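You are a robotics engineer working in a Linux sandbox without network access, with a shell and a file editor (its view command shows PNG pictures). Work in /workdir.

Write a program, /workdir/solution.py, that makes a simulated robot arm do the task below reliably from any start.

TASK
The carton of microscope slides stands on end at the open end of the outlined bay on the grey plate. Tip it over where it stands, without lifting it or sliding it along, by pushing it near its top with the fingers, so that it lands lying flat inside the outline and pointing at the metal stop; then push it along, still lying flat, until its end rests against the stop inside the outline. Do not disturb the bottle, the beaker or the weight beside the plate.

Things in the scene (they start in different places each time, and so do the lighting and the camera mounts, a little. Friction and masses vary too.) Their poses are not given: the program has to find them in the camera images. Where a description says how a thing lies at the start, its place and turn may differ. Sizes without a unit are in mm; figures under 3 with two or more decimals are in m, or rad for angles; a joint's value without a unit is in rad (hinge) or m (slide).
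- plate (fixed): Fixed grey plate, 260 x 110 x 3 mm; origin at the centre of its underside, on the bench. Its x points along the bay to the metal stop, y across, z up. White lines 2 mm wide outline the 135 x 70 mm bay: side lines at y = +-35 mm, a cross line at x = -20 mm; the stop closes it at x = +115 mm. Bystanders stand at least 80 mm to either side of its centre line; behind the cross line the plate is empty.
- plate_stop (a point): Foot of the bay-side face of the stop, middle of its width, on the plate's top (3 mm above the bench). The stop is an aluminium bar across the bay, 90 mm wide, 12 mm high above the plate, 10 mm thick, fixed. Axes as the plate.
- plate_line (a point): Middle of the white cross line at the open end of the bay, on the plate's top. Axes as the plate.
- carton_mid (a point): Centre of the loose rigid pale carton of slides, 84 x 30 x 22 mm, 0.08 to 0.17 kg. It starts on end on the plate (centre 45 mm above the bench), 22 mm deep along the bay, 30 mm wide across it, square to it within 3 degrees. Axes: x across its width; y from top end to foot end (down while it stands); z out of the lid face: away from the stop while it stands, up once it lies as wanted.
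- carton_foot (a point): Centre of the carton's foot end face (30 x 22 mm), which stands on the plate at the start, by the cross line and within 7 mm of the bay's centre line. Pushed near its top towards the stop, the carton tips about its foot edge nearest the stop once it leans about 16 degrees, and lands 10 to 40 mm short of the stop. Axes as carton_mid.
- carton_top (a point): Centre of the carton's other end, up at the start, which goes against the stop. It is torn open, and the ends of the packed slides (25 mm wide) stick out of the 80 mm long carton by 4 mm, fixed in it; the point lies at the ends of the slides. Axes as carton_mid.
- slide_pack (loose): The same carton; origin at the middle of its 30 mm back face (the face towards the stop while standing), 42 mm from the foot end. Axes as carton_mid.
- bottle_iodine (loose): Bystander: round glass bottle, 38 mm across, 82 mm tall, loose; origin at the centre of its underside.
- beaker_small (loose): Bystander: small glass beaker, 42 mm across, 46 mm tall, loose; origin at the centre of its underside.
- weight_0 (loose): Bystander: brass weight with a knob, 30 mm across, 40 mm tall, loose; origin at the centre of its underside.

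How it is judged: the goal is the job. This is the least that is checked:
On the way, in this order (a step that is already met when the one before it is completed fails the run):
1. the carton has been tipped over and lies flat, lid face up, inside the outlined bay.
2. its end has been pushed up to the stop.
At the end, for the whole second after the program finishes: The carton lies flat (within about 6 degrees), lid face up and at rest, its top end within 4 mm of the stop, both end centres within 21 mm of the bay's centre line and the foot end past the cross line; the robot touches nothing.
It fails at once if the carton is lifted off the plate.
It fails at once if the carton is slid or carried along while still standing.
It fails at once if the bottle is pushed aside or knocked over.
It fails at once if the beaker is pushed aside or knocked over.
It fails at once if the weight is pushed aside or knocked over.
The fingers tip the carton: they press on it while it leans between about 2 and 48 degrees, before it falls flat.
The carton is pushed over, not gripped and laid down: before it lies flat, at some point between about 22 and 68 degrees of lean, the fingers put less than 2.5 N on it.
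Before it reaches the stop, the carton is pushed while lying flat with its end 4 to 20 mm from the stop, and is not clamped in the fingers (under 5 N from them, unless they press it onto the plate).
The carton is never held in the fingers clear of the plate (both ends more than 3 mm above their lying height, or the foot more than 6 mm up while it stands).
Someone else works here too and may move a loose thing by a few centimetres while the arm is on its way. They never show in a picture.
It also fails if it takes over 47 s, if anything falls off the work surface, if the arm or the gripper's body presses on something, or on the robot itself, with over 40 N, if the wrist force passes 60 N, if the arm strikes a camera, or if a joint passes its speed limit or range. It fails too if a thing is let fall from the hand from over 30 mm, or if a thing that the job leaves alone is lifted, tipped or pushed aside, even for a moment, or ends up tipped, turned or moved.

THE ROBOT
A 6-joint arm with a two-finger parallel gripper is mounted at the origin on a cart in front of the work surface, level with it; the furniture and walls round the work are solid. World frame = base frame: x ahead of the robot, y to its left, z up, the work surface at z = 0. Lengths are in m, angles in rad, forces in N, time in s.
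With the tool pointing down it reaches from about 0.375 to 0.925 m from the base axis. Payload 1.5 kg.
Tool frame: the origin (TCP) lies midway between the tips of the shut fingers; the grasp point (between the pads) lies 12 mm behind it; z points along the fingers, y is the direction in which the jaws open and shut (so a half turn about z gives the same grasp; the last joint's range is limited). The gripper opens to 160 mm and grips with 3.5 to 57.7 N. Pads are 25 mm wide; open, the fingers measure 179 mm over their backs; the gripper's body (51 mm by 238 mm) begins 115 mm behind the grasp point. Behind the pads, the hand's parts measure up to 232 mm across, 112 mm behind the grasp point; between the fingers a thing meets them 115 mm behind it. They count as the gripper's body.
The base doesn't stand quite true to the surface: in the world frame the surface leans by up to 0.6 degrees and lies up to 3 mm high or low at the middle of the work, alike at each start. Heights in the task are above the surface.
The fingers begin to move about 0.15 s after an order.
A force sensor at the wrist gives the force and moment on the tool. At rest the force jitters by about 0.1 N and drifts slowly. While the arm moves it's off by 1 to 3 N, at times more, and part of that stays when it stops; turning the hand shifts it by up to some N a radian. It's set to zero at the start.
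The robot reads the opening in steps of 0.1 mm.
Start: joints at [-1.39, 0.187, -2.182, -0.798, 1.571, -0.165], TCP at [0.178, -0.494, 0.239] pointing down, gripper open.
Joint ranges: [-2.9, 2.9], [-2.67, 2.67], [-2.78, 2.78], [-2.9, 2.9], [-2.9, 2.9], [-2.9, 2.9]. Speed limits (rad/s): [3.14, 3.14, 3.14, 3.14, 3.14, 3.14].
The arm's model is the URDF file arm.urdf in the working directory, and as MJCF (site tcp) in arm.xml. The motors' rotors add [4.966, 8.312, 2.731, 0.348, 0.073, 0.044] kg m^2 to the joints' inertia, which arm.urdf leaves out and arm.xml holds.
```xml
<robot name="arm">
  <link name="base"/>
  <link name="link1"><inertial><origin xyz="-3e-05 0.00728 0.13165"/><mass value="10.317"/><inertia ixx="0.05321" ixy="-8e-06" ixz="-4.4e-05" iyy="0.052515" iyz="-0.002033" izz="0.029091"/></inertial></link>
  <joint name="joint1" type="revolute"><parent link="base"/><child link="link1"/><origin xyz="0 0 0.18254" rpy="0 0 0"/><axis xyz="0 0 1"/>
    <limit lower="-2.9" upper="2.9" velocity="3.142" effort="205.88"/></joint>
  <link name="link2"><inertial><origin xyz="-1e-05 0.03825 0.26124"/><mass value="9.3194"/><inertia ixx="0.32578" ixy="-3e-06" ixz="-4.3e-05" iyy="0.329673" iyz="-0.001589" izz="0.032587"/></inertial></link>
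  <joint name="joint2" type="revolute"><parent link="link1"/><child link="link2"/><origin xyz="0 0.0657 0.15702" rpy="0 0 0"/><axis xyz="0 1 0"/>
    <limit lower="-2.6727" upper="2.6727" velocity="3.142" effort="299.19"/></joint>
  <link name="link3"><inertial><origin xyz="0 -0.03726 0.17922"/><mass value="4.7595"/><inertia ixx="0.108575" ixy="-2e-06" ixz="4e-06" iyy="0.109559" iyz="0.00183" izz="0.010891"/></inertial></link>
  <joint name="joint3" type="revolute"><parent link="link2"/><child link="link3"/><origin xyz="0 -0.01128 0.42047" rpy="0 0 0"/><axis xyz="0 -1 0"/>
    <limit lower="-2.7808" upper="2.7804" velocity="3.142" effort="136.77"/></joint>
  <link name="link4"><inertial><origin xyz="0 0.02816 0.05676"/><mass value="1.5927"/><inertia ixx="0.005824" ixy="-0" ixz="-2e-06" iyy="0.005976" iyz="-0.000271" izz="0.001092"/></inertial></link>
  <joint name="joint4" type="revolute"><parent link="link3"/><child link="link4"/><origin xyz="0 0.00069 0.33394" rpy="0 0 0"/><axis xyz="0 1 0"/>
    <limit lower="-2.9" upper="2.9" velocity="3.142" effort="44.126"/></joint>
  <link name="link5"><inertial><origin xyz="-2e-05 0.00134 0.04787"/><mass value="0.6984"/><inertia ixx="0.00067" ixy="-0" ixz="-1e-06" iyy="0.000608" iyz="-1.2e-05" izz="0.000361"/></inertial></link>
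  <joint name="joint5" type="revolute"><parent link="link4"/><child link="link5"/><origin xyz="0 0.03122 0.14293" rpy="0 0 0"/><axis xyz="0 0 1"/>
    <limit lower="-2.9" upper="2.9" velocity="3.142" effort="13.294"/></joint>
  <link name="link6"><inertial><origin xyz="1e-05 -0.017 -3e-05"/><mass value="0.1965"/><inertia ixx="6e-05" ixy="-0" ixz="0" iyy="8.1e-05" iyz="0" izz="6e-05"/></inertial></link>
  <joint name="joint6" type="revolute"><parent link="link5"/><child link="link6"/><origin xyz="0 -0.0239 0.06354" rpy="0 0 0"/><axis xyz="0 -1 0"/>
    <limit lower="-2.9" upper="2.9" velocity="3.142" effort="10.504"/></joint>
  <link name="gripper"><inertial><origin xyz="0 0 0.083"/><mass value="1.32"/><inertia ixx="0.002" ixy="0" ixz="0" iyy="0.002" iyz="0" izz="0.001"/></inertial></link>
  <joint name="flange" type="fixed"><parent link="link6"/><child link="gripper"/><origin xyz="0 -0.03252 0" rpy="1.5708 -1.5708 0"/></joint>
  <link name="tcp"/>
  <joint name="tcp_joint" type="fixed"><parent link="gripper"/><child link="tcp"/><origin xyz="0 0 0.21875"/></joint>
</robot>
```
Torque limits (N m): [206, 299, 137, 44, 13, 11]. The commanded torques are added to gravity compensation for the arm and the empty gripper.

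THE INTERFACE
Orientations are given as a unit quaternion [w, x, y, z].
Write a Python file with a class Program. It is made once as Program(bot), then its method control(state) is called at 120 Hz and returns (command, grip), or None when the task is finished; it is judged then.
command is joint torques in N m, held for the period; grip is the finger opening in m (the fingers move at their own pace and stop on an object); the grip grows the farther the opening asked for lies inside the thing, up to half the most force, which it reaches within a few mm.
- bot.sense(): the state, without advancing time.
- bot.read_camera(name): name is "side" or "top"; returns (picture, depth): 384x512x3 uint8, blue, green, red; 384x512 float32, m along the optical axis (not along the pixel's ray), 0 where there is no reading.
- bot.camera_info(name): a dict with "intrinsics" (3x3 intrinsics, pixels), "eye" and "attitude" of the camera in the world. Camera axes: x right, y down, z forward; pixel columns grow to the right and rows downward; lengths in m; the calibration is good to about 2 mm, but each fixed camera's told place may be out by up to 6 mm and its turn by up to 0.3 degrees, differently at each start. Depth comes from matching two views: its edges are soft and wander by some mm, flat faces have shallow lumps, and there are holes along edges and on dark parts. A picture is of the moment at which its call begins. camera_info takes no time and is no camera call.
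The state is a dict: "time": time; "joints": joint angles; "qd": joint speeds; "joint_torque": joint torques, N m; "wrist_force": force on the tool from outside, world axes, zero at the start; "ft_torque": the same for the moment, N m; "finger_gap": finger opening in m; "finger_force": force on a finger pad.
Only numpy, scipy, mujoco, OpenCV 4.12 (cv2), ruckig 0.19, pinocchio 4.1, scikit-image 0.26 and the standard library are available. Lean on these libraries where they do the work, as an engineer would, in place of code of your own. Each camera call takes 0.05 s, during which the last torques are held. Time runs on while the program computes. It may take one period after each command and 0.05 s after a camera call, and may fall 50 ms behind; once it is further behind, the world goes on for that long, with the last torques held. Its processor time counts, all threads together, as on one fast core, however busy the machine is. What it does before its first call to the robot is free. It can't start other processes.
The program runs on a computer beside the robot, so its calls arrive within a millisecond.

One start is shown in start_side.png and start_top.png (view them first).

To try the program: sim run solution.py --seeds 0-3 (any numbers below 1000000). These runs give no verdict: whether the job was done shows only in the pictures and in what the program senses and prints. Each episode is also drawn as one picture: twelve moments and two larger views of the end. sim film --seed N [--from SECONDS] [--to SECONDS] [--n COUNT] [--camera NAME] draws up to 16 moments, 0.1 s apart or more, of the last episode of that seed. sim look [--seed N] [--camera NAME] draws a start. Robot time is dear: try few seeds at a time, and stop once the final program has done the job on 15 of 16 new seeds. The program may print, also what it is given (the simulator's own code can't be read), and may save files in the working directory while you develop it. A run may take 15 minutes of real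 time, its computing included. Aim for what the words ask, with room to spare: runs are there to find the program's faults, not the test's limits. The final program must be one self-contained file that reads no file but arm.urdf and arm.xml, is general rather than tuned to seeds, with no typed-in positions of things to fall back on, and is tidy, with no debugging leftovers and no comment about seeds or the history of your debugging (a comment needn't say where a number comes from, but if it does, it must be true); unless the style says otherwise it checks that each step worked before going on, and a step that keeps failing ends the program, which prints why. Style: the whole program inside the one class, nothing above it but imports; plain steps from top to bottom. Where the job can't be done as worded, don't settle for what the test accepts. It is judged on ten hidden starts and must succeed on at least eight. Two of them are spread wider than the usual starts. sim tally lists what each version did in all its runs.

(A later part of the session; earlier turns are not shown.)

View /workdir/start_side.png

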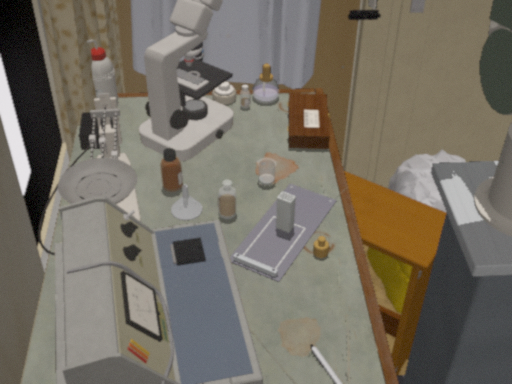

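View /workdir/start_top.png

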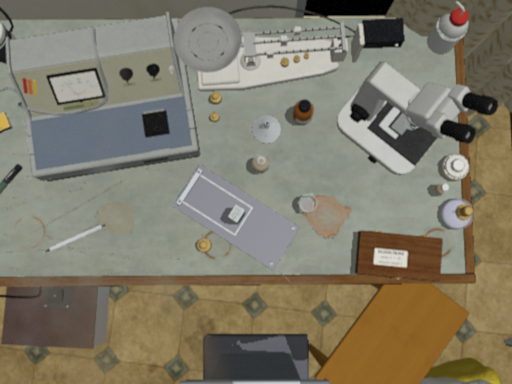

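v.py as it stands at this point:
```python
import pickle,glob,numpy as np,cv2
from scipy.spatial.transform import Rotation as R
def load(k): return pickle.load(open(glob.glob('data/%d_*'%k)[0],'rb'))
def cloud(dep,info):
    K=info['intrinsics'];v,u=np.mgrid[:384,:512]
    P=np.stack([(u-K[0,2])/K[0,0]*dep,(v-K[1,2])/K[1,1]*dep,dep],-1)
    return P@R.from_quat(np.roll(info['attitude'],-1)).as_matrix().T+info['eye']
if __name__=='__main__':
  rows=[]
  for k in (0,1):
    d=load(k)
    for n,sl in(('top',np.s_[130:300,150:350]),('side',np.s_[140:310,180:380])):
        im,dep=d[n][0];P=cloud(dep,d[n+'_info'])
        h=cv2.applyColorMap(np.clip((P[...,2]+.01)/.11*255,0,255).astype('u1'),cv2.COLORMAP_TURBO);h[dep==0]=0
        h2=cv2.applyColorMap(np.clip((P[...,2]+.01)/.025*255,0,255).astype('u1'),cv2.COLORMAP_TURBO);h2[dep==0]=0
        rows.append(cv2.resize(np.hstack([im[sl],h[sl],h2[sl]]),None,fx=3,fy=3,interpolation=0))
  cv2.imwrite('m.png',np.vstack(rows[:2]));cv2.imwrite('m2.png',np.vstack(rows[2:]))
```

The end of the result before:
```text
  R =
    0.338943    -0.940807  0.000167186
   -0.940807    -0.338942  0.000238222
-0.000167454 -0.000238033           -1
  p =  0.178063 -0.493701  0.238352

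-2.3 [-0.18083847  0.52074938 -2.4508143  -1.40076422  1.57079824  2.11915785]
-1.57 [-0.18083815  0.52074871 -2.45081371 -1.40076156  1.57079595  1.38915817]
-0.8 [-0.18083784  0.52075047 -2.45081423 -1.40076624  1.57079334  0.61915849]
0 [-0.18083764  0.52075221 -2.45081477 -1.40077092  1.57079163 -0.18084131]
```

```bash
cd /workdir; sim run t1.py --seeds 4; cat > v3.py <<'E'
from v import *
L,P=pickle.load(open('t1.pkl','rb'))
np.set_printoptions(precision=2,suppress=True,linewidth=200)
for r in L[::20]: print(r[0].round(2),r[1:7]*1e3,r[7:10]*1e3,r[10:13],r[13:19])
o=[]
for d in P:
    info=d['side_info'];im=d['side'][0][0]
    p=(d['T'][:3,3]-info['eye'])@R.from_quat(np.roll(info['attitude'],-1)).as_matrix();p=info['intrinsics']@p;p=p[:2]/p[2]
    im=cv2.resize(im,None,fx=4,fy=4,interpolation=2);u,v=((p+.5)*4).astype(int);cv2.circle(im,(u,v),3,(0,0,255),-1)
    im=cv2.copyMakeBorder(im,600,600,600,600,0);o.append(im[v+100:v+850,u+280:u+920])
cv2.imwrite('m.png',np.hstack(o));cv2.imwrite('m2.png',np.hstack([d['top'][0][0] for d in P]))
E
python v3.py; ls pics
```

View /workdir/m.png

View /workdir/m2.png

```text
seed 4: ran (11.15 s)
  peaks (forces smoothed over 0.04 s; joint_speed as a share of its limit): {'wrist_N': 2.08, 'joint_speed': 0.63}
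  printed:
      R =
        0.33896   -0.940794 -0.00361391
      -0.940587   -0.338963   0.0199967
     -0.0200377 -0.00337889   -0.999794
      p =   0.17677 -0.487293  0.230694
     -1.2249125226710773
    [-0.43505842 -0.02536016 -2.41864102 -0.8224812   1.57079478  1.13573411]
    [-0.35815902  0.47431534 -2.48557885 -1.38909915  1.57079289 -0.35816269]
seed 4 drawn, picture: /workdir/pics/film_13_4.png
1 run
0.0 [  0.02  -2.38 -21.41 -39.35  -0.04  -0.01] [-0.  0. -0.] [0. 0. 0.] [  1.69 -15.43 -45.47  -8.44   0.01  -0.  ]
0.17 [ 0.78 -0.19  4.88  7.33  0.18  2.51] [ 0.53 -0.4   0.69] [ 0.17 -0.24 -0.16] [ 6.57 -8.06 -0.44 -0.17  0.1   0.18]
0.33 [ 0.27 -0.13  2.56  5.52  0.18  2.95] [0.15 0.22 0.03] [-0.39 -0.35 -0.99] [  7.55 -11.22  -3.4    0.1    0.13   0.19]
0.5 [ 0.09 -0.09  0.62  0.24  0.17  1.17] [ 0.14 -0.24  0.26] [ 0.04 -0.02 -0.33] [ 7.62 -9.82 -3.49 -0.9   0.13  0.22]
0.67 [ 0.11  0.12 -0.01 -0.98  0.17  0.85] [ 0.16 -0.21  0.14] [ 0.09 -0.4   0.35] [ 8.4  -8.51 -3.07 -0.64  0.14  0.26]
0.83 [ 0.09  0.08 -0.01 -0.26  0.14  0.81] [ 0.09 -0.02  0.01] [0.52 0.02 0.12] [ 8.69 -5.53 -2.65 -0.52  0.14  0.27]
1.0 [ 0.06  0.02 -0.01  0.56  0.09  0.86] [-0.02  0.17 -0.13] [ 0.14 -0.05 -0.79] [ 8.61 -3.33 -1.14 -0.06  0.14  0.29]
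1.17 [ 0.1  -0.03  0.22  3.42 -0.01  0.8 ] [-0.38  0.74 -0.6 ] [-0.37  0.72  0.27] [ 8.07  0.68 -0.45  0.81  0.13  0.3 ]
1.33 [ 0.03 -0.02  0.1   1.2  -0.12  0.52] [-0.18  0.21 -0.2 ] [0.91 0.62 0.45] [ 5.29  3.28 -0.16  0.67  0.08  0.28]
1.5 [ 0.05 -0.09  0.03  0.25 -0.21  0.14] [-0.06  0.01 -0.  ] [ 1.15  0.42 -1.63] [2.67 3.06 0.11 0.55 0.05 0.25]
1.67 [ 0.08  0.93  1.25  0.46 -0.31 -0.28] [ 0.3  -0.3   0.07] [-0.13  1.48  0.63] [ 0.28  9.72  2.84  0.69 -0.    0.21]
1.83 [-0.09  0.31  0.48  0.02 -0.36 -0.69] [ 0.11 -0.24  0.08] [ 1.08  1.63 -0.29] [-1.2   2.66  1.76  0.63 -0.03  0.17]
2.0 [-0.09  0.05  0.18 -0.06 -0.37 -0.94] [ 0.03 -0.18  0.07] [0.73 0.84 0.32] [-2.    2.33  1.61  0.61 -0.05  0.14]
2.17 [-0.07 -0.02 -0.03 -0.01 -0.34 -0.97] [-0.06 -0.11 -0.  ] [0.15 1.21 0.4 ] [-1.13  1.04  1.1   0.57 -0.07  0.12]
2.33 [-0.17  0.11  0.02  0.06 -0.24 -0.9 ] [-0.06 -0.12 -0.05] [-0.02  1.09  0.08] [-0.35  2.05  1.34  0.67 -0.07  0.11]
2.5 [-0.09  0.02 -0.01 -0.03 -0.1  -0.64] [-0.02 -0.06 -0.01] [0.21 0.6  0.13] [ 3.29  4.93  1.71  0.67 -0.02  0.13]
2.67 [-0.09 -0.01 -0.07 -0.03 -0.07 -0.64] [-0.04 -0.04 -0.02] [0.09 0.66 0.18] [ 2.47  2.57  1.55  0.58 -0.03  0.12]
2.83 [-0.09 -0.05 -0.07 -0.03 -0.06 -0.64] [-0.04 -0.04 -0.01] [0.16 0.68 0.17] [ 2.32  3.82  1.31  0.67 -0.04  0.1 ]
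3.12 [-0.09 -0.06 -0.07 -0.03 -0.07 -0.64] [-0.04 -0.04 -0.  ] [-0.12  0.83  0.19] [ 2.52  2.36  1.21  0.63 -0.04  0.09]
3.28 [ 0.17  0.07 -1.41 -4.01  0.    0.3 ] [ 0.35 -0.08  0.19] [0.32 0.72 0.65] [ 4.21 11.23 -3.79 -1.2  -0.    0.14]
3.45 [ 0.08 -0.08 -0.88 -2.29  0.    1.08] [ 0.17 -0.04  0.14] [1.02 0.16 0.77] [ 4.12 14.83 -3.72 -0.99 -0.02  0.16]
3.62 [ 0.04 -0.09 -0.27 -0.79  0.    0.39] [ 0.08 -0.02  0.09] [0.44 1.23 0.24] [ 4.05 14.67 -2.32 -1.06 -0.01  0.15]
3.78 [ 0.04 -0.07 -0.18 -0.32 -0.07  0.17] [-0.01  0.    0.03] [0.37 1.02 0.3 ] [ 3.22 10.82 -1.62 -0.82 -0.04  0.15]
3.95 [ 0.   -0.07 -0.07 -0.16 -0.07  0.08] [ 0.01 -0.02  0.04] [-0.69  0.42 -0.33] [ 2.9   1.56 -0.72 -0.66 -0.04  0.15]
4.12 [ 0.05  0.11  0.05 -0.01 -0.1  -0.02] [ 0.   -0.01 -0.03] [ 0.49  0.77 -0.91] [ 2.84 -5.53 -1.2  -0.44 -0.05  0.13]
4.28 [-0.03  0.1   0.76  0.41 -0.14 -0.13] [ 0.28 -0.17  0.08] [ 0.52  0.58 -1.55] [ 2.14 -9.23  1.7  -0.38 -0.07  0.13]
4.45 [-0.02  0.19  0.92  0.74 -0.14 -0.14] [ 0.27 -0.15  0.01] [ 0.28  0.76 -0.34] [ 2.87 -7.16  1.97 -0.48 -0.06  0.13]
4.62 [-0.07  0.22  0.33  0.42 -0.09 -0.12] [ 0.02 -0.07 -0.1 ] [ 0.17  0.8  -0.16] [ 3.24  4.71  1.91 -0.56 -0.05  0.13]
4.78 [-0.05 -0.14  0.14  0.4  -0.07 -0.12] [-0.01 -0.04  0.02] [0.1  0.71 0.17] [ 3.12  3.29  1.26 -0.46 -0.08  0.13]
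4.95 [-0.05 -0.15  0.06  0.39 -0.07 -0.12] [-0.04 -0.03  0.  ] [ 0.25  0.82 -0.  ] [ 3.01  2.28  1.39 -0.41 -0.07  0.13]
5.23 [-0.05 -0.15 -0.04  0.4  -0.07 -0.12] [-0.1  -0.   -0.03] [ 0.29  0.61 -0.21] [ 2.99  2.04  1.6  -0.35 -0.08  0.12]
5.4 [-0.04 -0.14 -0.05  0.4  -0.07 -8.01] [-0.11  0.   -0.03] [ 0.15  1.04 -0.11] [ 2.46  0.68  1.29 -0.22 -0.08 -0.37]
5.57 [-0.04 -0.15 -0.05  0.4  -0.06 -5.42] [-0.11  0.   -0.03] [0.44 1.06 0.07] [ 1.92  0.14  1.52 -0.16 -0.09 -0.45]
5.73 [-0.04 -0.14 -0.05  0.4  -0.06 -3.4 ] [-0.11 -0.   -0.03] [ 0.81 -0.02  0.49] [ 2.62 -1.31  1.17 -0.1  -0.08 -0.49]
5.9 [-0.05 -0.14 -0.04  0.4  -0.06 -2.45] [-0.11  0.   -0.03] [-0.11 -0.19  0.04] [ 2.19 -2.37  1.22 -0.   -0.11 -0.46]
6.07 [-0.05 -0.14 -0.05  0.39 -0.05 -1.15] [-0.11  0.   -0.03] [ 1.3  -0.32 -0.39] [ 2.06 -1.71  1.26  0.12 -0.1  -0.35]
6.23 [-0.05 -0.14 -0.05  0.39 -0.04  0.57] [-0.11  0.   -0.03] [ 1.11 -0.23  0.16] [ 1.81 -2.77  0.86  0.14 -0.11 -0.21]
6.4 [-0.05 -0.14 -0.05  0.39 -0.04  1.97] [-0.1   0.   -0.03] [ 1.66 -0.58  0.15] [ 1.7  -2.64  0.51  0.3  -0.11 -0.08]
6.57 [-0.05 -0.09 -0.05  0.4  -0.04  2.69] [-0.12  0.01 -0.05] [1.5  0.24 0.35] [ 1.3  -4.36  0.78  0.31 -0.13 -0.03]
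6.73 [-0.05 -0.01 -0.05  0.4  -0.03  2.32] [-0.14  0.02 -0.09] [ 1.88 -0.42  0.01] [ 1.49 -3.6   0.27  0.44 -0.11 -0.12]
6.9 [-0.05 -0.   -0.05  0.39 -0.03  2.32] [-0.13  0.02 -0.09] [ 1.96 -0.42  0.04] [ 1.67 -3.72  0.38  0.6  -0.11 -0.06]
7.07 [-0.05 -0.   -0.05  0.39 -0.03  2.32] [-0.13  0.02 -0.09] [ 1.71 -0.55  0.15] [ 0.96 -3.38  0.23  0.71 -0.12 -0.01]
7.35 [-0.05 -0.   -0.05 -0.13 -0.03  2.32] [-0.   -0.03  0.01] [ 1.92 -0.44  0.17] [ 0.71 -3.13  0.31  0.59 -0.15  0.04]
7.52 [ 0.27  0.   -0.12 -0.22 -0.03  2.63] [0.01 0.12 0.01] [ 1.66 -0.51  0.05] [ 3.65 -3.54 -0.21  0.51 -0.1   0.12]
7.68 [ 0.28 -0.04 -0.59 -0.55 -0.02  2.22] [-0.16  0.19 -0.03] [ 1.86 -0.57 -0.31] [ 3.56 -4.21 -1.88  0.38 -0.09  0.14]
7.85 [ 0.04  0.02 -0.34 -1.34 -0.02  0.57] [ 0.15 -0.04  0.17] [ 2.13 -0.17 -0.19] [ 3.92 -3.04 -1.73 -0.1  -0.09  0.14]
8.02 [ 0.03  0.04 -0.16 -2.4   0.01  0.13] [ 0.53 -0.17  0.44] [ 1.44 -0.06 -0.05] [ 3.5  -3.62 -1.39 -0.77 -0.1   0.14]
8.18 [ 0.01  0.04 -0.08 -1.03 -0.03  0.1 ] [ 0.21 -0.08  0.17] [ 1.77 -0.4  -0.29] [ 3.26 -2.34 -1.89 -0.67 -0.1   0.14]
8.35 [ 0.04  0.02  0.03 -0.25 -0.03  0.06] [ 0.08 -0.01  0.05] [ 1.41  0.13 -0.12] [ 3.53 -4.03 -1.74 -0.64 -0.1   0.15]
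8.52 [ 0.02 -0.06  0.05 -0.07 -0.02 -0.02] [ 0.06 -0.02  0.06] [ 1.13 -0.19 -0.35] [ 2.9  -4.8  -1.35 -0.69 -0.11  0.14]
8.68 [ 0.    0.02 -0.04  0.   -0.07  0.  ] [-0.03 -0.01 -0.02] [ 1.81 -0.37 -0.2 ] [ 3.21 -2.5  -1.87 -0.56 -0.1   0.14]
8.85 [ 0.01 -0.08 -0.06 -0.03 -0.07 -0.03] [-0.02 -0.01  0.02] [ 1.31 -0.5  -0.25] [ 1.62 -3.86 -1.43 -0.68 -0.14  0.14]
9.02 [ 0.01 -0.    0.05 -0.03 -0.05 -0.06] [ 0.03 -0.02  0.02] [ 1.56 -0.4  -0.12] [ 2.89 -3.8  -1.68 -0.69 -0.13  0.13]
9.18 [ 0.03  0.01  0.01 -0.06 -0.05 -0.07] [ 0.02 -0.01  0.01] [ 1.32 -0.17  0.17] [ 2.82 -3.09 -1.77 -0.59 -0.13  0.13]
9.35 [ 0.02  0.03  0.03  0.01 -0.01 -0.05] [ 0.01  0.   -0.01] [ 1.25 -0.42  0.26] [ 3.26 -3.7  -1.37 -0.66 -0.12  0.14]
9.52 [-0.02  0.02  0.03  0.01 -0.03 -0.05] [ 0.01 -0.02 -0.  ] [ 1.54 -0.34  0.25] [ 3.43 -3.54 -1.32 -0.64 -0.11  0.13]
9.68 [-0.02  0.03  0.03  0.   -0.03 -0.05] [ 0.01 -0.02 -0.  ] [ 1.49 -0.3   0.27] [ 2.8  -4.11 -1.94 -0.63 -0.13  0.13]
film_13_4.png
look_1.png
look_2.png
look_3.png
look_4.png
look_5.png
look_6.png
part_0_0.png
```

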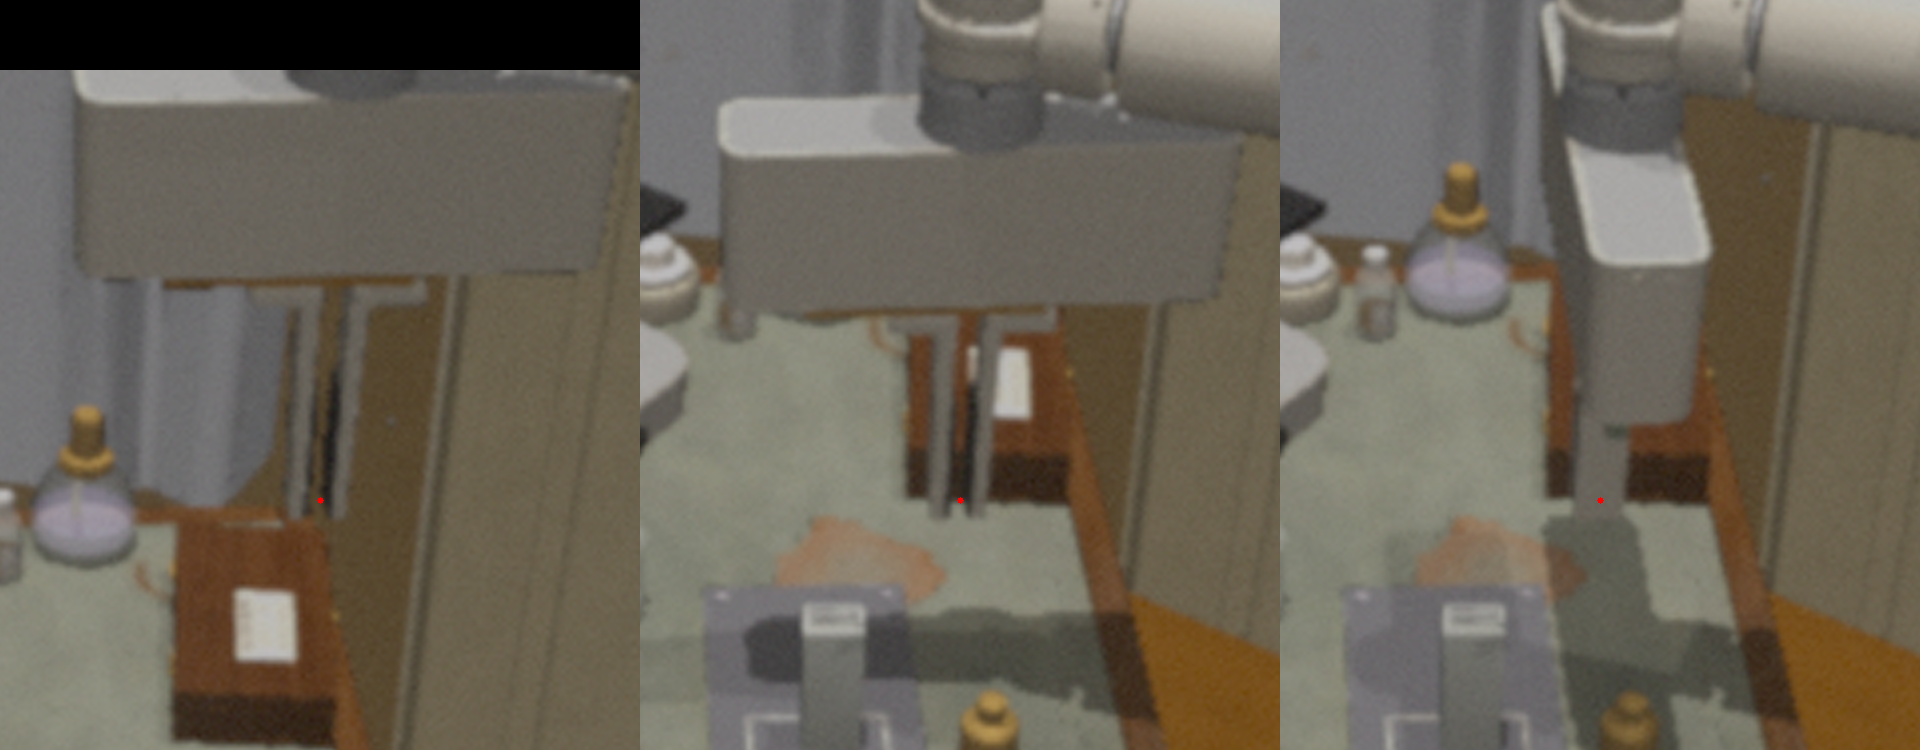

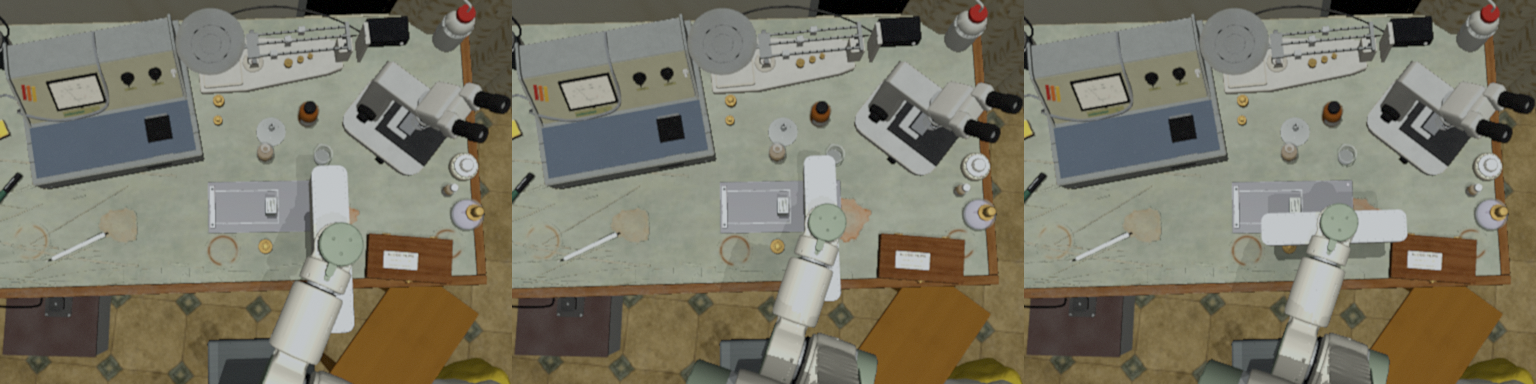

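```bash
cd /workdir; cat > solution.py <<'E'
import itertools

import cv2
import numpy as np
import pinocchio as pin
import ruckig
from scipy import ndimage, optimize
from scipy.spatial.transform import Rotation


class Program:
    """Tips the carton over with the fingers, then pushes it up to the stop.

    Poses of the hand are (x, y, z, yaw) and poses of the carton (x, y, yaw), both in
    the plate's frame, with z counted from the plate's top.
    """

    PERIOD = 1 / 120
    ROTORS = (4.966, 8.312, 2.731, 0.348, 0.073, 0.044)
    BANDWIDTH = 25.0                      # of the joint servo, rad/s

    PLATE = (0.260, 0.110, 0.003)
    LINE_X, LINE_Y = -0.020, 0.035
    STOP_X, STOP = 0.115, (0.010, 0.090, 0.012)
    LENGTH, WIDTH, DEPTH = 0.084, 0.030, 0.022
    SLIDES_OUT = 0.004

    FINGER = (0.025, 0.0095, 0.112)
    GAP = 0.006                           # the fingers push side by side, this far apart
    STAND_OFF = 0.022                     # between fingers and carton before a push
    CLEAR_Z, TIP_Z, PUSH_Z = 0.125, 0.068, 0.010
    FAST, NEAR, SLOW, CREEP = 0.35, 0.12, 0.02, 0.008   # m/s
    BUMP_FORCE, STOP_FORCE = 10.0, 4.0
    TRIES = 3

    def __init__(self, bot):
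        self.bot = bot
        self.model = pin.buildModelFromUrdf("arm.urdf")
        self.model.armature[:] = self.ROTORS
        self.model.gravity.setZero()      # the robot compensates gravity itself
        self.data = self.model.createData()
        self.tcp = self.model.getFrameId("tcp")
        self.integral = np.zeros(6)
        self.job = self.steps()

    def control(self, state):
        self.state = state
        try:
            return next(self.job, None)
        except RuntimeError as reason:
            print("Stopped:", reason)
            return None

    # ------------------------------------------------------------------ the job

    def steps(self):
        self.q = np.array(self.state["joints"])
        yield from self.find_plate()
        carton = yield from self.look(standing=True)
        if carton is None:
            raise RuntimeError("no standing carton is seen on the plate")
        yield from self.swing_in()
        carton = yield from self.tip_over(carton)
        yield from self.push_to_stop(carton)
        print(f"Done after {self.state['time']:.1f} s: the carton lies against the stop.")

    def swing_in(self):
        """Bring the hand round to the plate, keeping to the near edge of the bench."""
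        start = self.forward(self.q).translation
        bearing = (np.arctan2(start[1], start[0]) + 2 * np.arctan2(self.plate[1], self.plate[0])) / 3
        point = np.array([0.43 * np.cos(bearing), 0.43 * np.sin(bearing), start[2]])
        local = self.turn(point - self.origin(self.plate), -self.plate[2])
        self.hand = np.append(local, 0.0)
        # Of the two half turns of the hand, take the one that suits the last joint.
        self.half_turn = np.pi * (np.cos(self.plate[2] - bearing + np.pi / 4) < 0)
        goal = self.q
        x_axis = self.forward(self.q).rotation[:, 0]
        first = np.append(start, np.arctan2(x_axis[1], x_axis[0]))
        last = self.to_world(self.hand)
        last[3] = first[3] + (last[3] - first[3] + np.pi) % (2 * np.pi) - np.pi
        for pose in np.linspace(first, last, 6):
            goal = self.inverse(pose, goal)
        path = self.plan(self.q, goal, [1.2] * 6, [2.0] * 6)
        began = self.state["time"]
        while self.state["time"] - began < path.duration:
            yield self.servo(*map(np.array, path.at_time(self.state["time"] - began)))
        self.q = goal

    def tip_over(self, carton):
        """Push the standing carton near its top until it falls; return where it lies."""
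        for _ in range(self.TRIES):
            carton = yield from self.get_behind(carton, standing=True)
            # The finger rises with the carton's back, which turns about the front foot edge.
            # It goes on to twice the lean at which the carton falls by itself.
            reach = self.TIP_Z * np.tan(np.radians(32))
            end = self.behind(carton, True, -reach)
            if (yield from self.move(end, self.SLOW, self.STOP_FORCE)):
                raise RuntimeError("something blocks the push on the standing carton")
            yield from self.wait(0.3)
            yield from self.move(self.behind(carton, True, 0.06, self.CLEAR_Z), self.NEAR)
            lying = yield from self.look(standing=False)
            if lying is not None:
                return lying
            carton = yield from self.look(standing=True)
            if carton is None:
                raise RuntimeError("the carton is lost from sight after the push")
        raise RuntimeError("the carton does not tip over")

    def push_to_stop(self, carton):
        """Push the lying carton by its foot until the stop is felt, then check by eye."""
        for _ in range(self.TRIES):
            carton = yield from self.get_behind(carton, standing=False)
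            end = self.hand.copy()
            end[0] = self.STOP_X - self.LENGTH - self.FINGER[0] / 2 + 0.015
            felt = yield from self.move(end, self.CREEP, self.STOP_FORCE)
            yield from self.move(self.hand - [0.015, 0, 0, 0], 2 * self.SLOW)
            yield from self.move([self.hand[0] - 0.05, self.hand[1], self.CLEAR_Z, 0], self.NEAR)
            carton = yield from self.look(standing=False)
            if carton is None:
                raise RuntimeError("the carton is not seen lying flat after the push")
            x, y, yaw = carton
            short = self.STOP_X - x - self.LENGTH / 2 * np.cos(yaw)
            aside = abs(y) + self.LENGTH / 2 * abs(np.sin(yaw))
            print(f"Stop felt: {felt}; seen {short * 1e3:.1f} mm from it, {aside * 1e3:.1f} mm off centre.")
            if aside > self.LINE_Y - self.WIDTH / 2:
                raise RuntimeError("the carton lies over a side line")
            if felt and short < 0.004:
                return
        raise RuntimeError("the carton does not reach the stop")

    def get_behind(self, carton, standing):
        """Lower the fingers behind the carton, looking on the way in case it has been moved."""
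        for _ in range(self.TRIES):
            for height in (self.CLEAR_Z, None):
                goal = self.behind(carton, standing, self.STAND_OFF, height)
                if (yield from self.move(goal, self.FAST if height else self.NEAR, self.BUMP_FORCE)):
                    raise RuntimeError("the hand bumped into something on its way to the carton")
                seen = yield from self.look(standing)
                if seen is None:
                    raise RuntimeError("the carton is no longer seen on the plate")
                if np.linalg.norm(seen[:2] - carton[:2]) > 0.005:
                    break
            else:
                return carton
            print("The carton has moved; aiming again.")
            carton = seen
            yield from self.move([*self.hand[:2], self.CLEAR_Z, self.hand[3]], self.NEAR)
        raise RuntimeError("the carton does not stay in one place")

    def behind(self, carton, standing, space, height=None):
        """Hand pose on the line of a push, with `space` between the fingers and the carton."""
        x, y, yaw = carton
        if standing:
            back = self.DEPTH / 2 + self.FINGER[0] / 2 + space
            z = self.TIP_Z - np.clip(space, -0.02, self.STAND_OFF) * self.DEPTH / self.TIP_Z
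            return np.array([x - back * np.cos(yaw), y - back * np.sin(yaw), height or z, yaw])
        # The fingers stay square to the bay, which straightens the carton as it slides.
        back = self.LENGTH / 2 + self.FINGER[0] / 2 + space
        return np.array([x - back, y - self.LENGTH / 4 * np.sin(yaw), height or self.PUSH_Z, 0.0])

    # ------------------------------------------------------------------ seeing

    def take_pictures(self):
        """Read both cameras with the arm at rest."""
        self.views = {}
        for name in ("top", "side"):
            yield self.integral, self.GAP
            picture, depth = self.bot.read_camera(name)
            self.views[name] = (np.log(picture.astype(np.float32) + 10), depth)
            yield from self.wait(0.05)

    def find_plate(self):
        """Find the plate anywhere in the top picture, then fit it in each camera."""
        yield from self.take_pictures()
        self.cameras = {name: dict(self.bot.camera_info(name)) for name in self.views}
        for camera in self.cameras.values():
            camera["axes"] = Rotation.from_quat(np.roll(camera["attitude"], -1)).as_matrix()
        yield self.integral, self.GAP
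        guess = self.search_plate()
        for name, camera in self.cameras.items():
            camera["plate"] = guess = self.fit_plate(name, guess)
            # The depth's offset, measured over the plate.
            uv, expected = self.project(name, self.grid((-0.12, 0.11, 0.01), (-0.05, 0.05, 0.01), 0.0))
            depth = self.sample(self.views[name][1], uv, order=0)
            camera["offset"] = np.median((depth - expected)[depth > 0])
        top, side = (self.cameras[name]["plate"] for name in ("top", "side"))
        if np.linalg.norm(top[:2] - side[:2]) > 0.03 or abs(top[2] - side[2]) > 0.06:
            raise RuntimeError("the two cameras do not agree on where the plate is")
        self.plate = np.array([*(0.6 * top[:2] + 0.4 * side[:2]), top[2]])
        yield from self.wait(0.1)

    def plate_cues(self, name):
        """Two images: how much bluer than the bench, and how much like a thin white mark."""
        picture = self.views[name][0]
        tint = cv2.GaussianBlur(picture[..., 0] - picture[..., 1], (0, 0), 1.0)
        marks = cv2.morphologyEx(picture.mean(axis=2), cv2.MORPH_TOPHAT, np.ones((7, 7)))
        return tint, cv2.GaussianBlur(np.minimum(marks, 0.3), (0, 0), 0.7)

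    def search_plate(self):
        """Match a drawing of the plate, at every turn, against the bench seen from above."""
        step = 0.004
        xs, ys = np.arange(0.25, 0.95, step), np.arange(-0.5, 0.5, step)
        bench = np.stack(np.meshgrid(xs, ys, [0.0], indexing="ij"), axis=-1)[:, :, 0]
        uv, expected = self.project("top", bench, np.zeros(3))
        level = abs(self.sample(self.views["top"][1], uv, order=0) - expected) < 0.03
        tint, marks = (self.sample(cue, uv) for cue in self.plate_cues("top"))
        tint = np.clip(tint - np.median(tint[level]), 0, 0.1) * level
        marks = cv2.GaussianBlur(marks * level, (0, 0), 0.8)
        span = np.arange(-38, 39) * step
        patch = np.stack(np.meshgrid(span, span, [0.0], indexing="ij"), axis=-1)[:, :, 0]
        best, pose = 0.0, None
        for yaw in np.radians(np.arange(-180, 180, 5)):
            x, y, _ = np.moveaxis(self.turn(patch, -yaw), -1, 0)
            sheet = (abs(x) < self.PLATE[0] / 2) & (abs(y) < self.PLATE[1] / 2)
            outside = np.maximum(np.maximum(self.LINE_X - x, x - self.STOP_X - self.STOP[0] / 2),
                                 abs(y) - self.LINE_Y)
            outline = np.exp(-(outside / 0.005) ** 2)
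            score = sum(cv2.matchTemplate(cue, np.float32(drawing), cv2.TM_CCOEFF_NORMED)
                        for cue, drawing in ((tint, sheet), (marks, outline)))
            i, j = np.unravel_index(score.argmax(), score.shape)
            if score[i, j] > best:
                best, pose = score[i, j], np.array([xs[i] + span[-1], ys[j] + span[-1], yaw])
        self.dbg = best
        if best < 0.6:
            raise RuntimeError("the plate is not found")
        return pose

    def fit_plate(self, name, guess):
        """The plate's pose as this camera sees it, from its white lines, stop and edges."""
        tint, marks = self.plate_cues(name)
        lines = np.vstack([
            self.grid((self.LINE_X, self.STOP_X - 0.01, 0.003), (-self.LINE_Y, self.LINE_Y, 2 * self.LINE_Y), 0.0),
            self.grid(self.LINE_X, (-self.LINE_Y, self.LINE_Y, 0.002), 0.0),
            self.grid(self.STOP_X + self.STOP[0] / 2, (-self.LINE_Y, self.LINE_Y, 0.005), self.STOP[2])])
        a, b = self.PLATE[0] / 2, self.PLATE[1] / 2
        inner, outer = (np.vstack([self.grid((-a, a, 0.005), (-b - d, b + d, 2 * (b + d)), 0.0),
                                   self.grid(-a - d, (-b, b, 0.002), 0.0)]) for d in (-0.003, 0.003))

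        def cost(pose):
            on_lines, inside, outside = (self.sample(cue, self.project(name, points, pose)[0])
                                         for cue, points in ((marks, lines), (tint, inner), (tint, outer)))
            return -on_lines.mean() - np.clip(inside - outside, -0.12, 0.12).mean()

        start = min(guess + self.grid((-0.02, 0.02, 0.004), (-0.02, 0.02, 0.004), 0.0), key=cost)
        simplex = start + np.vstack([np.zeros(3), np.diag([0.003, 0.003, 0.03])])
        return optimize.minimize(cost, start, method="Nelder-Mead",
                                 options={"initial_simplex": simplex, "xatol": 2e-4}).x

    def look(self, standing):
        """Take pictures and return the carton's pose, or None if it is not seen that way up."""
        yield from self.wait(0.15)
        yield from self.take_pictures()
        if standing:
            size = (self.DEPTH, self.WIDTH, self.LENGTH - self.SLIDES_OUT / 2)
            poses = self.grid((-0.06, 0.09, 0.003), (-0.039, 0.039, 0.003), 0.0)
        else:
            size = (self.LENGTH, self.WIDTH, self.DEPTH)
            poses = self.grid((0.0, 0.08, 0.004), (-0.036, 0.036, 0.004), (-0.3, 0.3, 0.15))
        scores = yield from self.rate(self.depth_match, poses, size)
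        self.dbg = [scores.max(), poses[scores.argmax()]]
        if scores.max() < 0.2:
            return None
        pose = poses[scores.argmax()]
        for shift, twist, count in ((0.0015, 0.04, 4), (0.0005, 0.012, 2)):
            poses = pose + self.grid(*[(-count * d, count * d, d) for d in (shift, shift, twist)])
            scores = yield from self.rate(self.edge_match, poses, size)
            pose = poses[scores.argmax()]
        return pose

    def rate(self, match, poses, size):
        """Score the poses in both cameras, a few at a time so that the servo keeps running."""
        scores = []
        for batch in np.array_split(poses, len(poses) // 80 + 1):
            scores.append(sum(match(name, batch, size) for name in self.views))
            yield self.servo(self.q)
        return np.concatenate(scores)

    def depth_match(self, name, poses, size):
        """High where the depth shows the top of a box and, beside it, nothing as high."""
        a, b, height = size[0] / 2, size[1] / 2, size[2]
        top = self.grid((-0.7 * a, 0.7 * a, 0.35 * a), (-0.6 * b, 0.6 * b, 0.6 * b), height)
        rim, outward = self.rim(a, b, 0.012)
        beside = rim + 0.009 * outward + [0, 0, height]
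        tolerance = min(0.025, 0.8 * height)
        on_top, on_side = (np.clip(1 - abs(self.depth_error(name, self.place(points, poses))) / tolerance, 0, 1)
                           for points in (top, beside))
        return on_top.mean(axis=1) - on_side.mean(axis=1)

    def edge_match(self, name, poses, size):
        """High where the picture has colour steps along the edges of a box that face the camera."""
        a, b, height = size[0] / 2, size[1] / 2, size[2]
        camera = self.cameras[name]
        eye = self.turn(camera["eye"] - self.origin(camera["plate"]), -camera["plate"][2])
        eye = self.turn(eye - [*poses[:, :2].mean(axis=0), 0], -poses[:, 2].mean())
        rim, outward = self.rim(a, b, 0.004)
        points, along = [rim + [0, 0, height]], [np.cross(outward, [0, 0, 1])]
        facing = outward @ eye > 0.25 * np.linalg.norm(eye)
        points.append(rim[facing])
        along.append(along[0][facing])
        if facing.any():
            for i, j in itertools.product((-1, 1), repeat=2):
                if (i * eye[0] > a) != (j * eye[1] > b):
                    points.append(self.grid(i * a, j * b, (0.004, height - 0.004, 0.005)))
                    along.append(np.tile([0, 0, 1], (len(points[-1]), 1)))
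        points, along = np.vstack(points), np.vstack(along)
        middle = poses.mean(axis=0, keepdims=True)
        shown = self.depth_error(name, self.place(points, middle))[0] > -0.04
        if not shown.any():
            return np.zeros(len(poses))
        points, along = points[shown], along[shown]
        ends = [self.project(name, self.place(points + d * along, middle))[0] for d in (0, 0.001)]
        across = (ends[1] - ends[0])[..., ::-1] * [1, -1]
        across /= np.linalg.norm(across, axis=-1, keepdims=True)
        uv = np.float32(self.project(name, self.place(points, poses))[0])
        one, other = (cv2.remap(self.views[name][0], uv + np.float32(d * across), None, cv2.INTER_LINEAR)
                      for d in (-0.9, 0.9))
        step = one - other
        tint = step - step.mean(axis=-1, keepdims=True)
        return np.tanh((abs(step.mean(axis=-1)) + 2 * np.linalg.norm(tint, axis=-1)) / 0.25).sum(axis=1)

    def depth_error(self, name, points):
        """How far behind the points the camera's reading lies; infinite where it has none."""
        uv, expected = self.project(name, points)
        depth = self.sample(self.views[name][1], uv, order=0)
        return np.where(depth > 0, depth - self.cameras[name]["offset"] - expected, np.inf)

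    def project(self, name, points, plate=None):
        """Pixels and depths of points in the plate's frame, by default as this camera sees the plate."""
        camera = self.cameras[name]
        plate = camera["plate"] if plate is None else plate
        local = (self.turn(points, plate[2]) + self.origin(plate) - camera["eye"]) @ camera["axes"]
        pixels = local @ camera["intrinsics"].T
        return pixels[..., :2] / pixels[..., 2:], local[..., 2]

    # ------------------------------------------------------------------ geometry

    @staticmethod
    def sample(image, uv, order=1):
        return ndimage.map_coordinates(image, [uv[..., 1], uv[..., 0]], order=order)

    @staticmethod
    def grid(*axes):
        """All combinations of the axes, each a number or (first, last, step)."""
        values = [np.arange(a[0], a[1] + a[2] / 2, a[2]) if np.ndim(a) else [a] for a in axes]
        return np.stack(np.meshgrid(*values, indexing="ij"), axis=-1).reshape(-1, len(axes))

    @staticmethod
    def rim(a, b, step):
        """Points round a rectangle of half sizes a and b, and their outward directions."""
        xs, ys = (np.linspace(-h, h, round(2 * h / step) + 2)[1:-1] for h in (a, b))
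        rows = [(x, s * b, 0, 0, s, 0) for s in (-1, 1) for x in xs]
        rows += [(s * a, y, 0, s, 0, 0) for s in (-1, 1) for y in ys]
        return np.hsplit(np.array(rows), 2)

    @staticmethod
    def turn(points, yaw):
        return points @ pin.rpy.rpyToMatrix(0.0, 0.0, float(yaw)).T

    @staticmethod
    def place(points, poses):
        """The points of a thing at each of its (x, y, yaw) poses."""
        turns = Rotation.from_euler("z", poses[:, 2:]).as_matrix()
        return points @ turns.transpose(0, 2, 1) + (poses * [1, 1, 0])[:, None]

    def origin(self, plate):
        return np.array([plate[0], plate[1], self.PLATE[2]])

    def to_world(self, hand):
        point = self.turn(hand[:3], self.plate[2]) + self.origin(self.plate)
        return np.append(point, hand[3] + self.plate[2] + self.half_turn)

    # ------------------------------------------------------------------ moving

    def move(self, goal, speed, force_limit=np.inf):
        """Move the hand in a straight line; stop and return True if the force changes by the limit."""
        acceleration = min(0.8, 8 * speed)
        path = self.plan(self.hand, goal, [speed] * 3 + [1.0], [acceleration] * 3 + [2.0])
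        began = self.state["time"]
        rest = force = np.array(self.state["wrist_force"])
        while self.state["time"] - began < path.duration:
            force = force + 0.3 * (self.state["wrist_force"] - force)
            if np.linalg.norm(force - rest) > force_limit:
                return True
            now = self.state["time"] - began
            poses = [np.array(path.at_time(max(now + k * self.PERIOD, 0.0))[0]) for k in (-1, 0, 1)]
            before, q, after = (self.inverse(self.to_world(pose), self.q) for pose in poses)
            self.hand = poses[1]
            yield self.servo(q, (after - before) / (2 * self.PERIOD), (after - 2 * q + before) / self.PERIOD ** 2)
        self.hand = np.array(goal, float)
        self.q = self.inverse(self.to_world(self.hand), self.q)
        return False

    def wait(self, seconds):
        until = self.state["time"] + seconds
        while self.state["time"] < until:
            yield self.servo(self.q)

    @staticmethod
    def plan(start, goal, speeds, accelerations):
        """A straight, jerk-limited path from rest to rest."""
        count = len(start)
        request, path = ruckig.InputParameter(count), ruckig.Trajectory(count)
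        request.current_position, request.target_position = list(start), list(goal)
        request.max_velocity, request.max_acceleration = speeds, accelerations
        request.max_jerk = [8 * a for a in accelerations]
        request.synchronization = ruckig.Synchronization.Phase
        ruckig.Ruckig(count).calculate(request, path)
        return path

    def servo(self, q, speed=np.zeros(6), acceleration=np.zeros(6)):
        """Computed torque, with an integral that takes up the joints' friction."""
        self.q = q
        joints, w = np.array(self.state["joints"]), self.BANDWIDTH
        error = q - joints
        self.integral = self.integral + pin.rnea(self.model, self.data, joints, np.zeros(6),
                                                 5 * w * w * self.PERIOD * error)
        wanted = acceleration + w * w * error + 1.6 * w * (speed - self.state["qd"])
        torque = pin.rnea(self.model, self.data, joints, speed, wanted) + self.integral
        return np.clip(torque, -self.model.effortLimit, self.model.effortLimit), self.GAP

    def forward(self, q):
        pin.framesForwardKinematics(self.model, self.data, q)
        return self.data.oMf[self.tcp].copy()

    def inverse(self, pose, q):
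        """Joints, near q, that put the tool at the world (x, y, z, yaw), pointing down."""
        attitude = pin.rpy.rpyToMatrix(np.pi, 0.0, float(pose[3]))
        for _ in range(30):
            tool = self.forward(q)
            error = np.append(pose[:3] - tool.translation, pin.log3(attitude @ tool.rotation.T))
            if abs(error).max() < 1e-7:
                if np.all(abs(q) < self.model.upperPositionLimit - 0.02):
                    return q
                break
            jacobian = pin.computeFrameJacobian(self.model, self.data, q, self.tcp, pin.LOCAL_WORLD_ALIGNED)
            q = q + np.linalg.solve(jacobian, error)
        raise RuntimeError("a pose is out of the arm's reach")
E
cat > off.py <<'E'
from v import *
import solution,time,itertools
np.set_printoptions(precision=3,suppress=True,linewidth=200)
class Bot:
    def __init__(s,d): s.d=d
    def read_camera(s,n): return s.d[n][0]
    def camera_info(s,n): return s.d[n+'_info']
def run(p,g):
    try:
        while True: next(g); p.state['time']+=1/120
    except StopIteration as e: return e.value
def make(d):
    p=solution.Program(Bot(d));p.state=dict(d['st']);p.q=p.state['joints'];return p
def draw(p,c,standing,f=5,r=45):
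    o=[]
    for n in('top','side'):
        im=cv2.resize(np.clip(np.exp(p.views[n][0])-10,0,255).astype('u1'),None,fx=f,fy=f,interpolation=2)
        def dots(P,col):
            for u in p.project(n,P)[0]: cv2.circle(im,tuple(((u+.5)*f).astype(int)),2,col,-1)
        dots(np.array([[-.02,.035,0],[-.02,-.035,0],[.115,.045,.012],[.115,-.045,.012],[-.13,.055,0],[-.13,-.055,0]]),(255,0,0))
        if c is not None:
            s=(.011,.015,.08) if standing else(.042,.015,.022)
            dots(p.place(np.array(list(itertools.product((-s[0],s[0]),(-s[1],s[1]),(0,s[2])))),c[None])[0],(0,0,255))
        u,v=((p.project(n,np.array([.04,0,.03]))[0])*f).astype(int)
        o.append(im[v-r*f:v+r*f,u-r*f:u+r*f])
    return np.hstack(o)
if __name__=='__main__':
    T=[]
    for k in range(12):
        p=make(load(k));t=time.process_time();run(p,p.find_plate());b=p.dbg;t1=time.process_time()
        c=run(p,p.look(True));d=p.dbg;t2=time.process_time();l=run(p,p.look(False))
        print(k,'%.2f'%b,p.plate,(p.cameras['top']['plate']-p.cameras['side']['plate'])*1e3,c*1e3,'%.2f'%d[0],d[1]*1e3,'ly %.2f'%p.dbg[0],'%.2f %.2f'%(t1-t,t2-t1))
        T.append(draw(p,c,True,4,40))
    cv2.imwrite('m.png',np.vstack([np.hstack(T[i:i+3]) for i in range(0,12,3)]))
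E
OMP_NUM_THREADS=1 python off.py
```

View /workdir/m.png

```text
0 1.72 [ 0.517 -0.04   0.936] [ 4.852 -8.847 -3.356] [ 3.  5. 28.] 0.72 [6. 9. 0.] ly 0.41 0.13 0.03
1 1.74 [0.484 0.043 2.171] [-1.594 11.677  1.494] [ -9.   -0.5 -24. ] 0.74 [-3.  3.  0.] ly 0.35 0.12 0.03
2 1.77 [ 0.522 -0.001  1.037] [ -4.302 -10.289  -0.971] [ -1.5   4.5 -12. ] 0.60 [0. 9. 0.] ly 0.40 0.11 0.03
3 1.47 [ 0.492 -0.015  1.679] [1.34  2.443 4.446] [ -9.5   0.  -52. ] 0.85 [-6.  3.  0.] ly 0.40 0.11 0.03
4 1.51 [ 0.529 -0.019  1.559] [-7.686  0.083 -5.702] [ -2.5   6.  -28. ] 0.53 [-3.  3.  0.] ly 0.40 0.11 0.03
5 1.45 [0.543 0.08  1.288] [-0.737  2.726 -2.541] [-10.5  -0.5 -16. ] 0.44 [-6. -3.  0.] ly 0.37 0.11 0.03
6 1.50 [0.484 0.011 1.41 ] [ 0.559 -5.212  5.402] [  6.    2.5 -52. ] 1.11 [9. 6. 0.] ly 0.41 0.11 0.03
7 1.60 [0.53  0.094 1.214] [1.592 1.923 1.067] [-6.  5. 56.] 1.10 [-3.  9.  0.] ly 0.44 0.11 0.03
8 1.39 [ 0.49  -0.004  1.154] [ 3.143 13.171  0.311] [ -4.5  -1.  -12. ] 0.67 [ 0. -3.  0.] ly 0.36 0.11 0.03
9 1.38 [0.555 0.009 1.926] [ 3.991 -9.373 -9.582] [  2.    4.5 -12. ] 1.07 [0. 6. 0.] ly 0.36 0.11 0.03
10 1.67 [ 0.557 -0.004  1.111] [-0.22  -4.354 -5.765] [-3.  -4.5 28. ] 0.98 [0. 0. 0.] ly 0.44 0.11 0.03
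11 1.78 [0.491 0.03  0.956] [-17.01    4.788  -1.713] [  -9.5    6.  -104. ] 0.75 [-9.  9.  0.] ly 0.37 0.11 0.03
```

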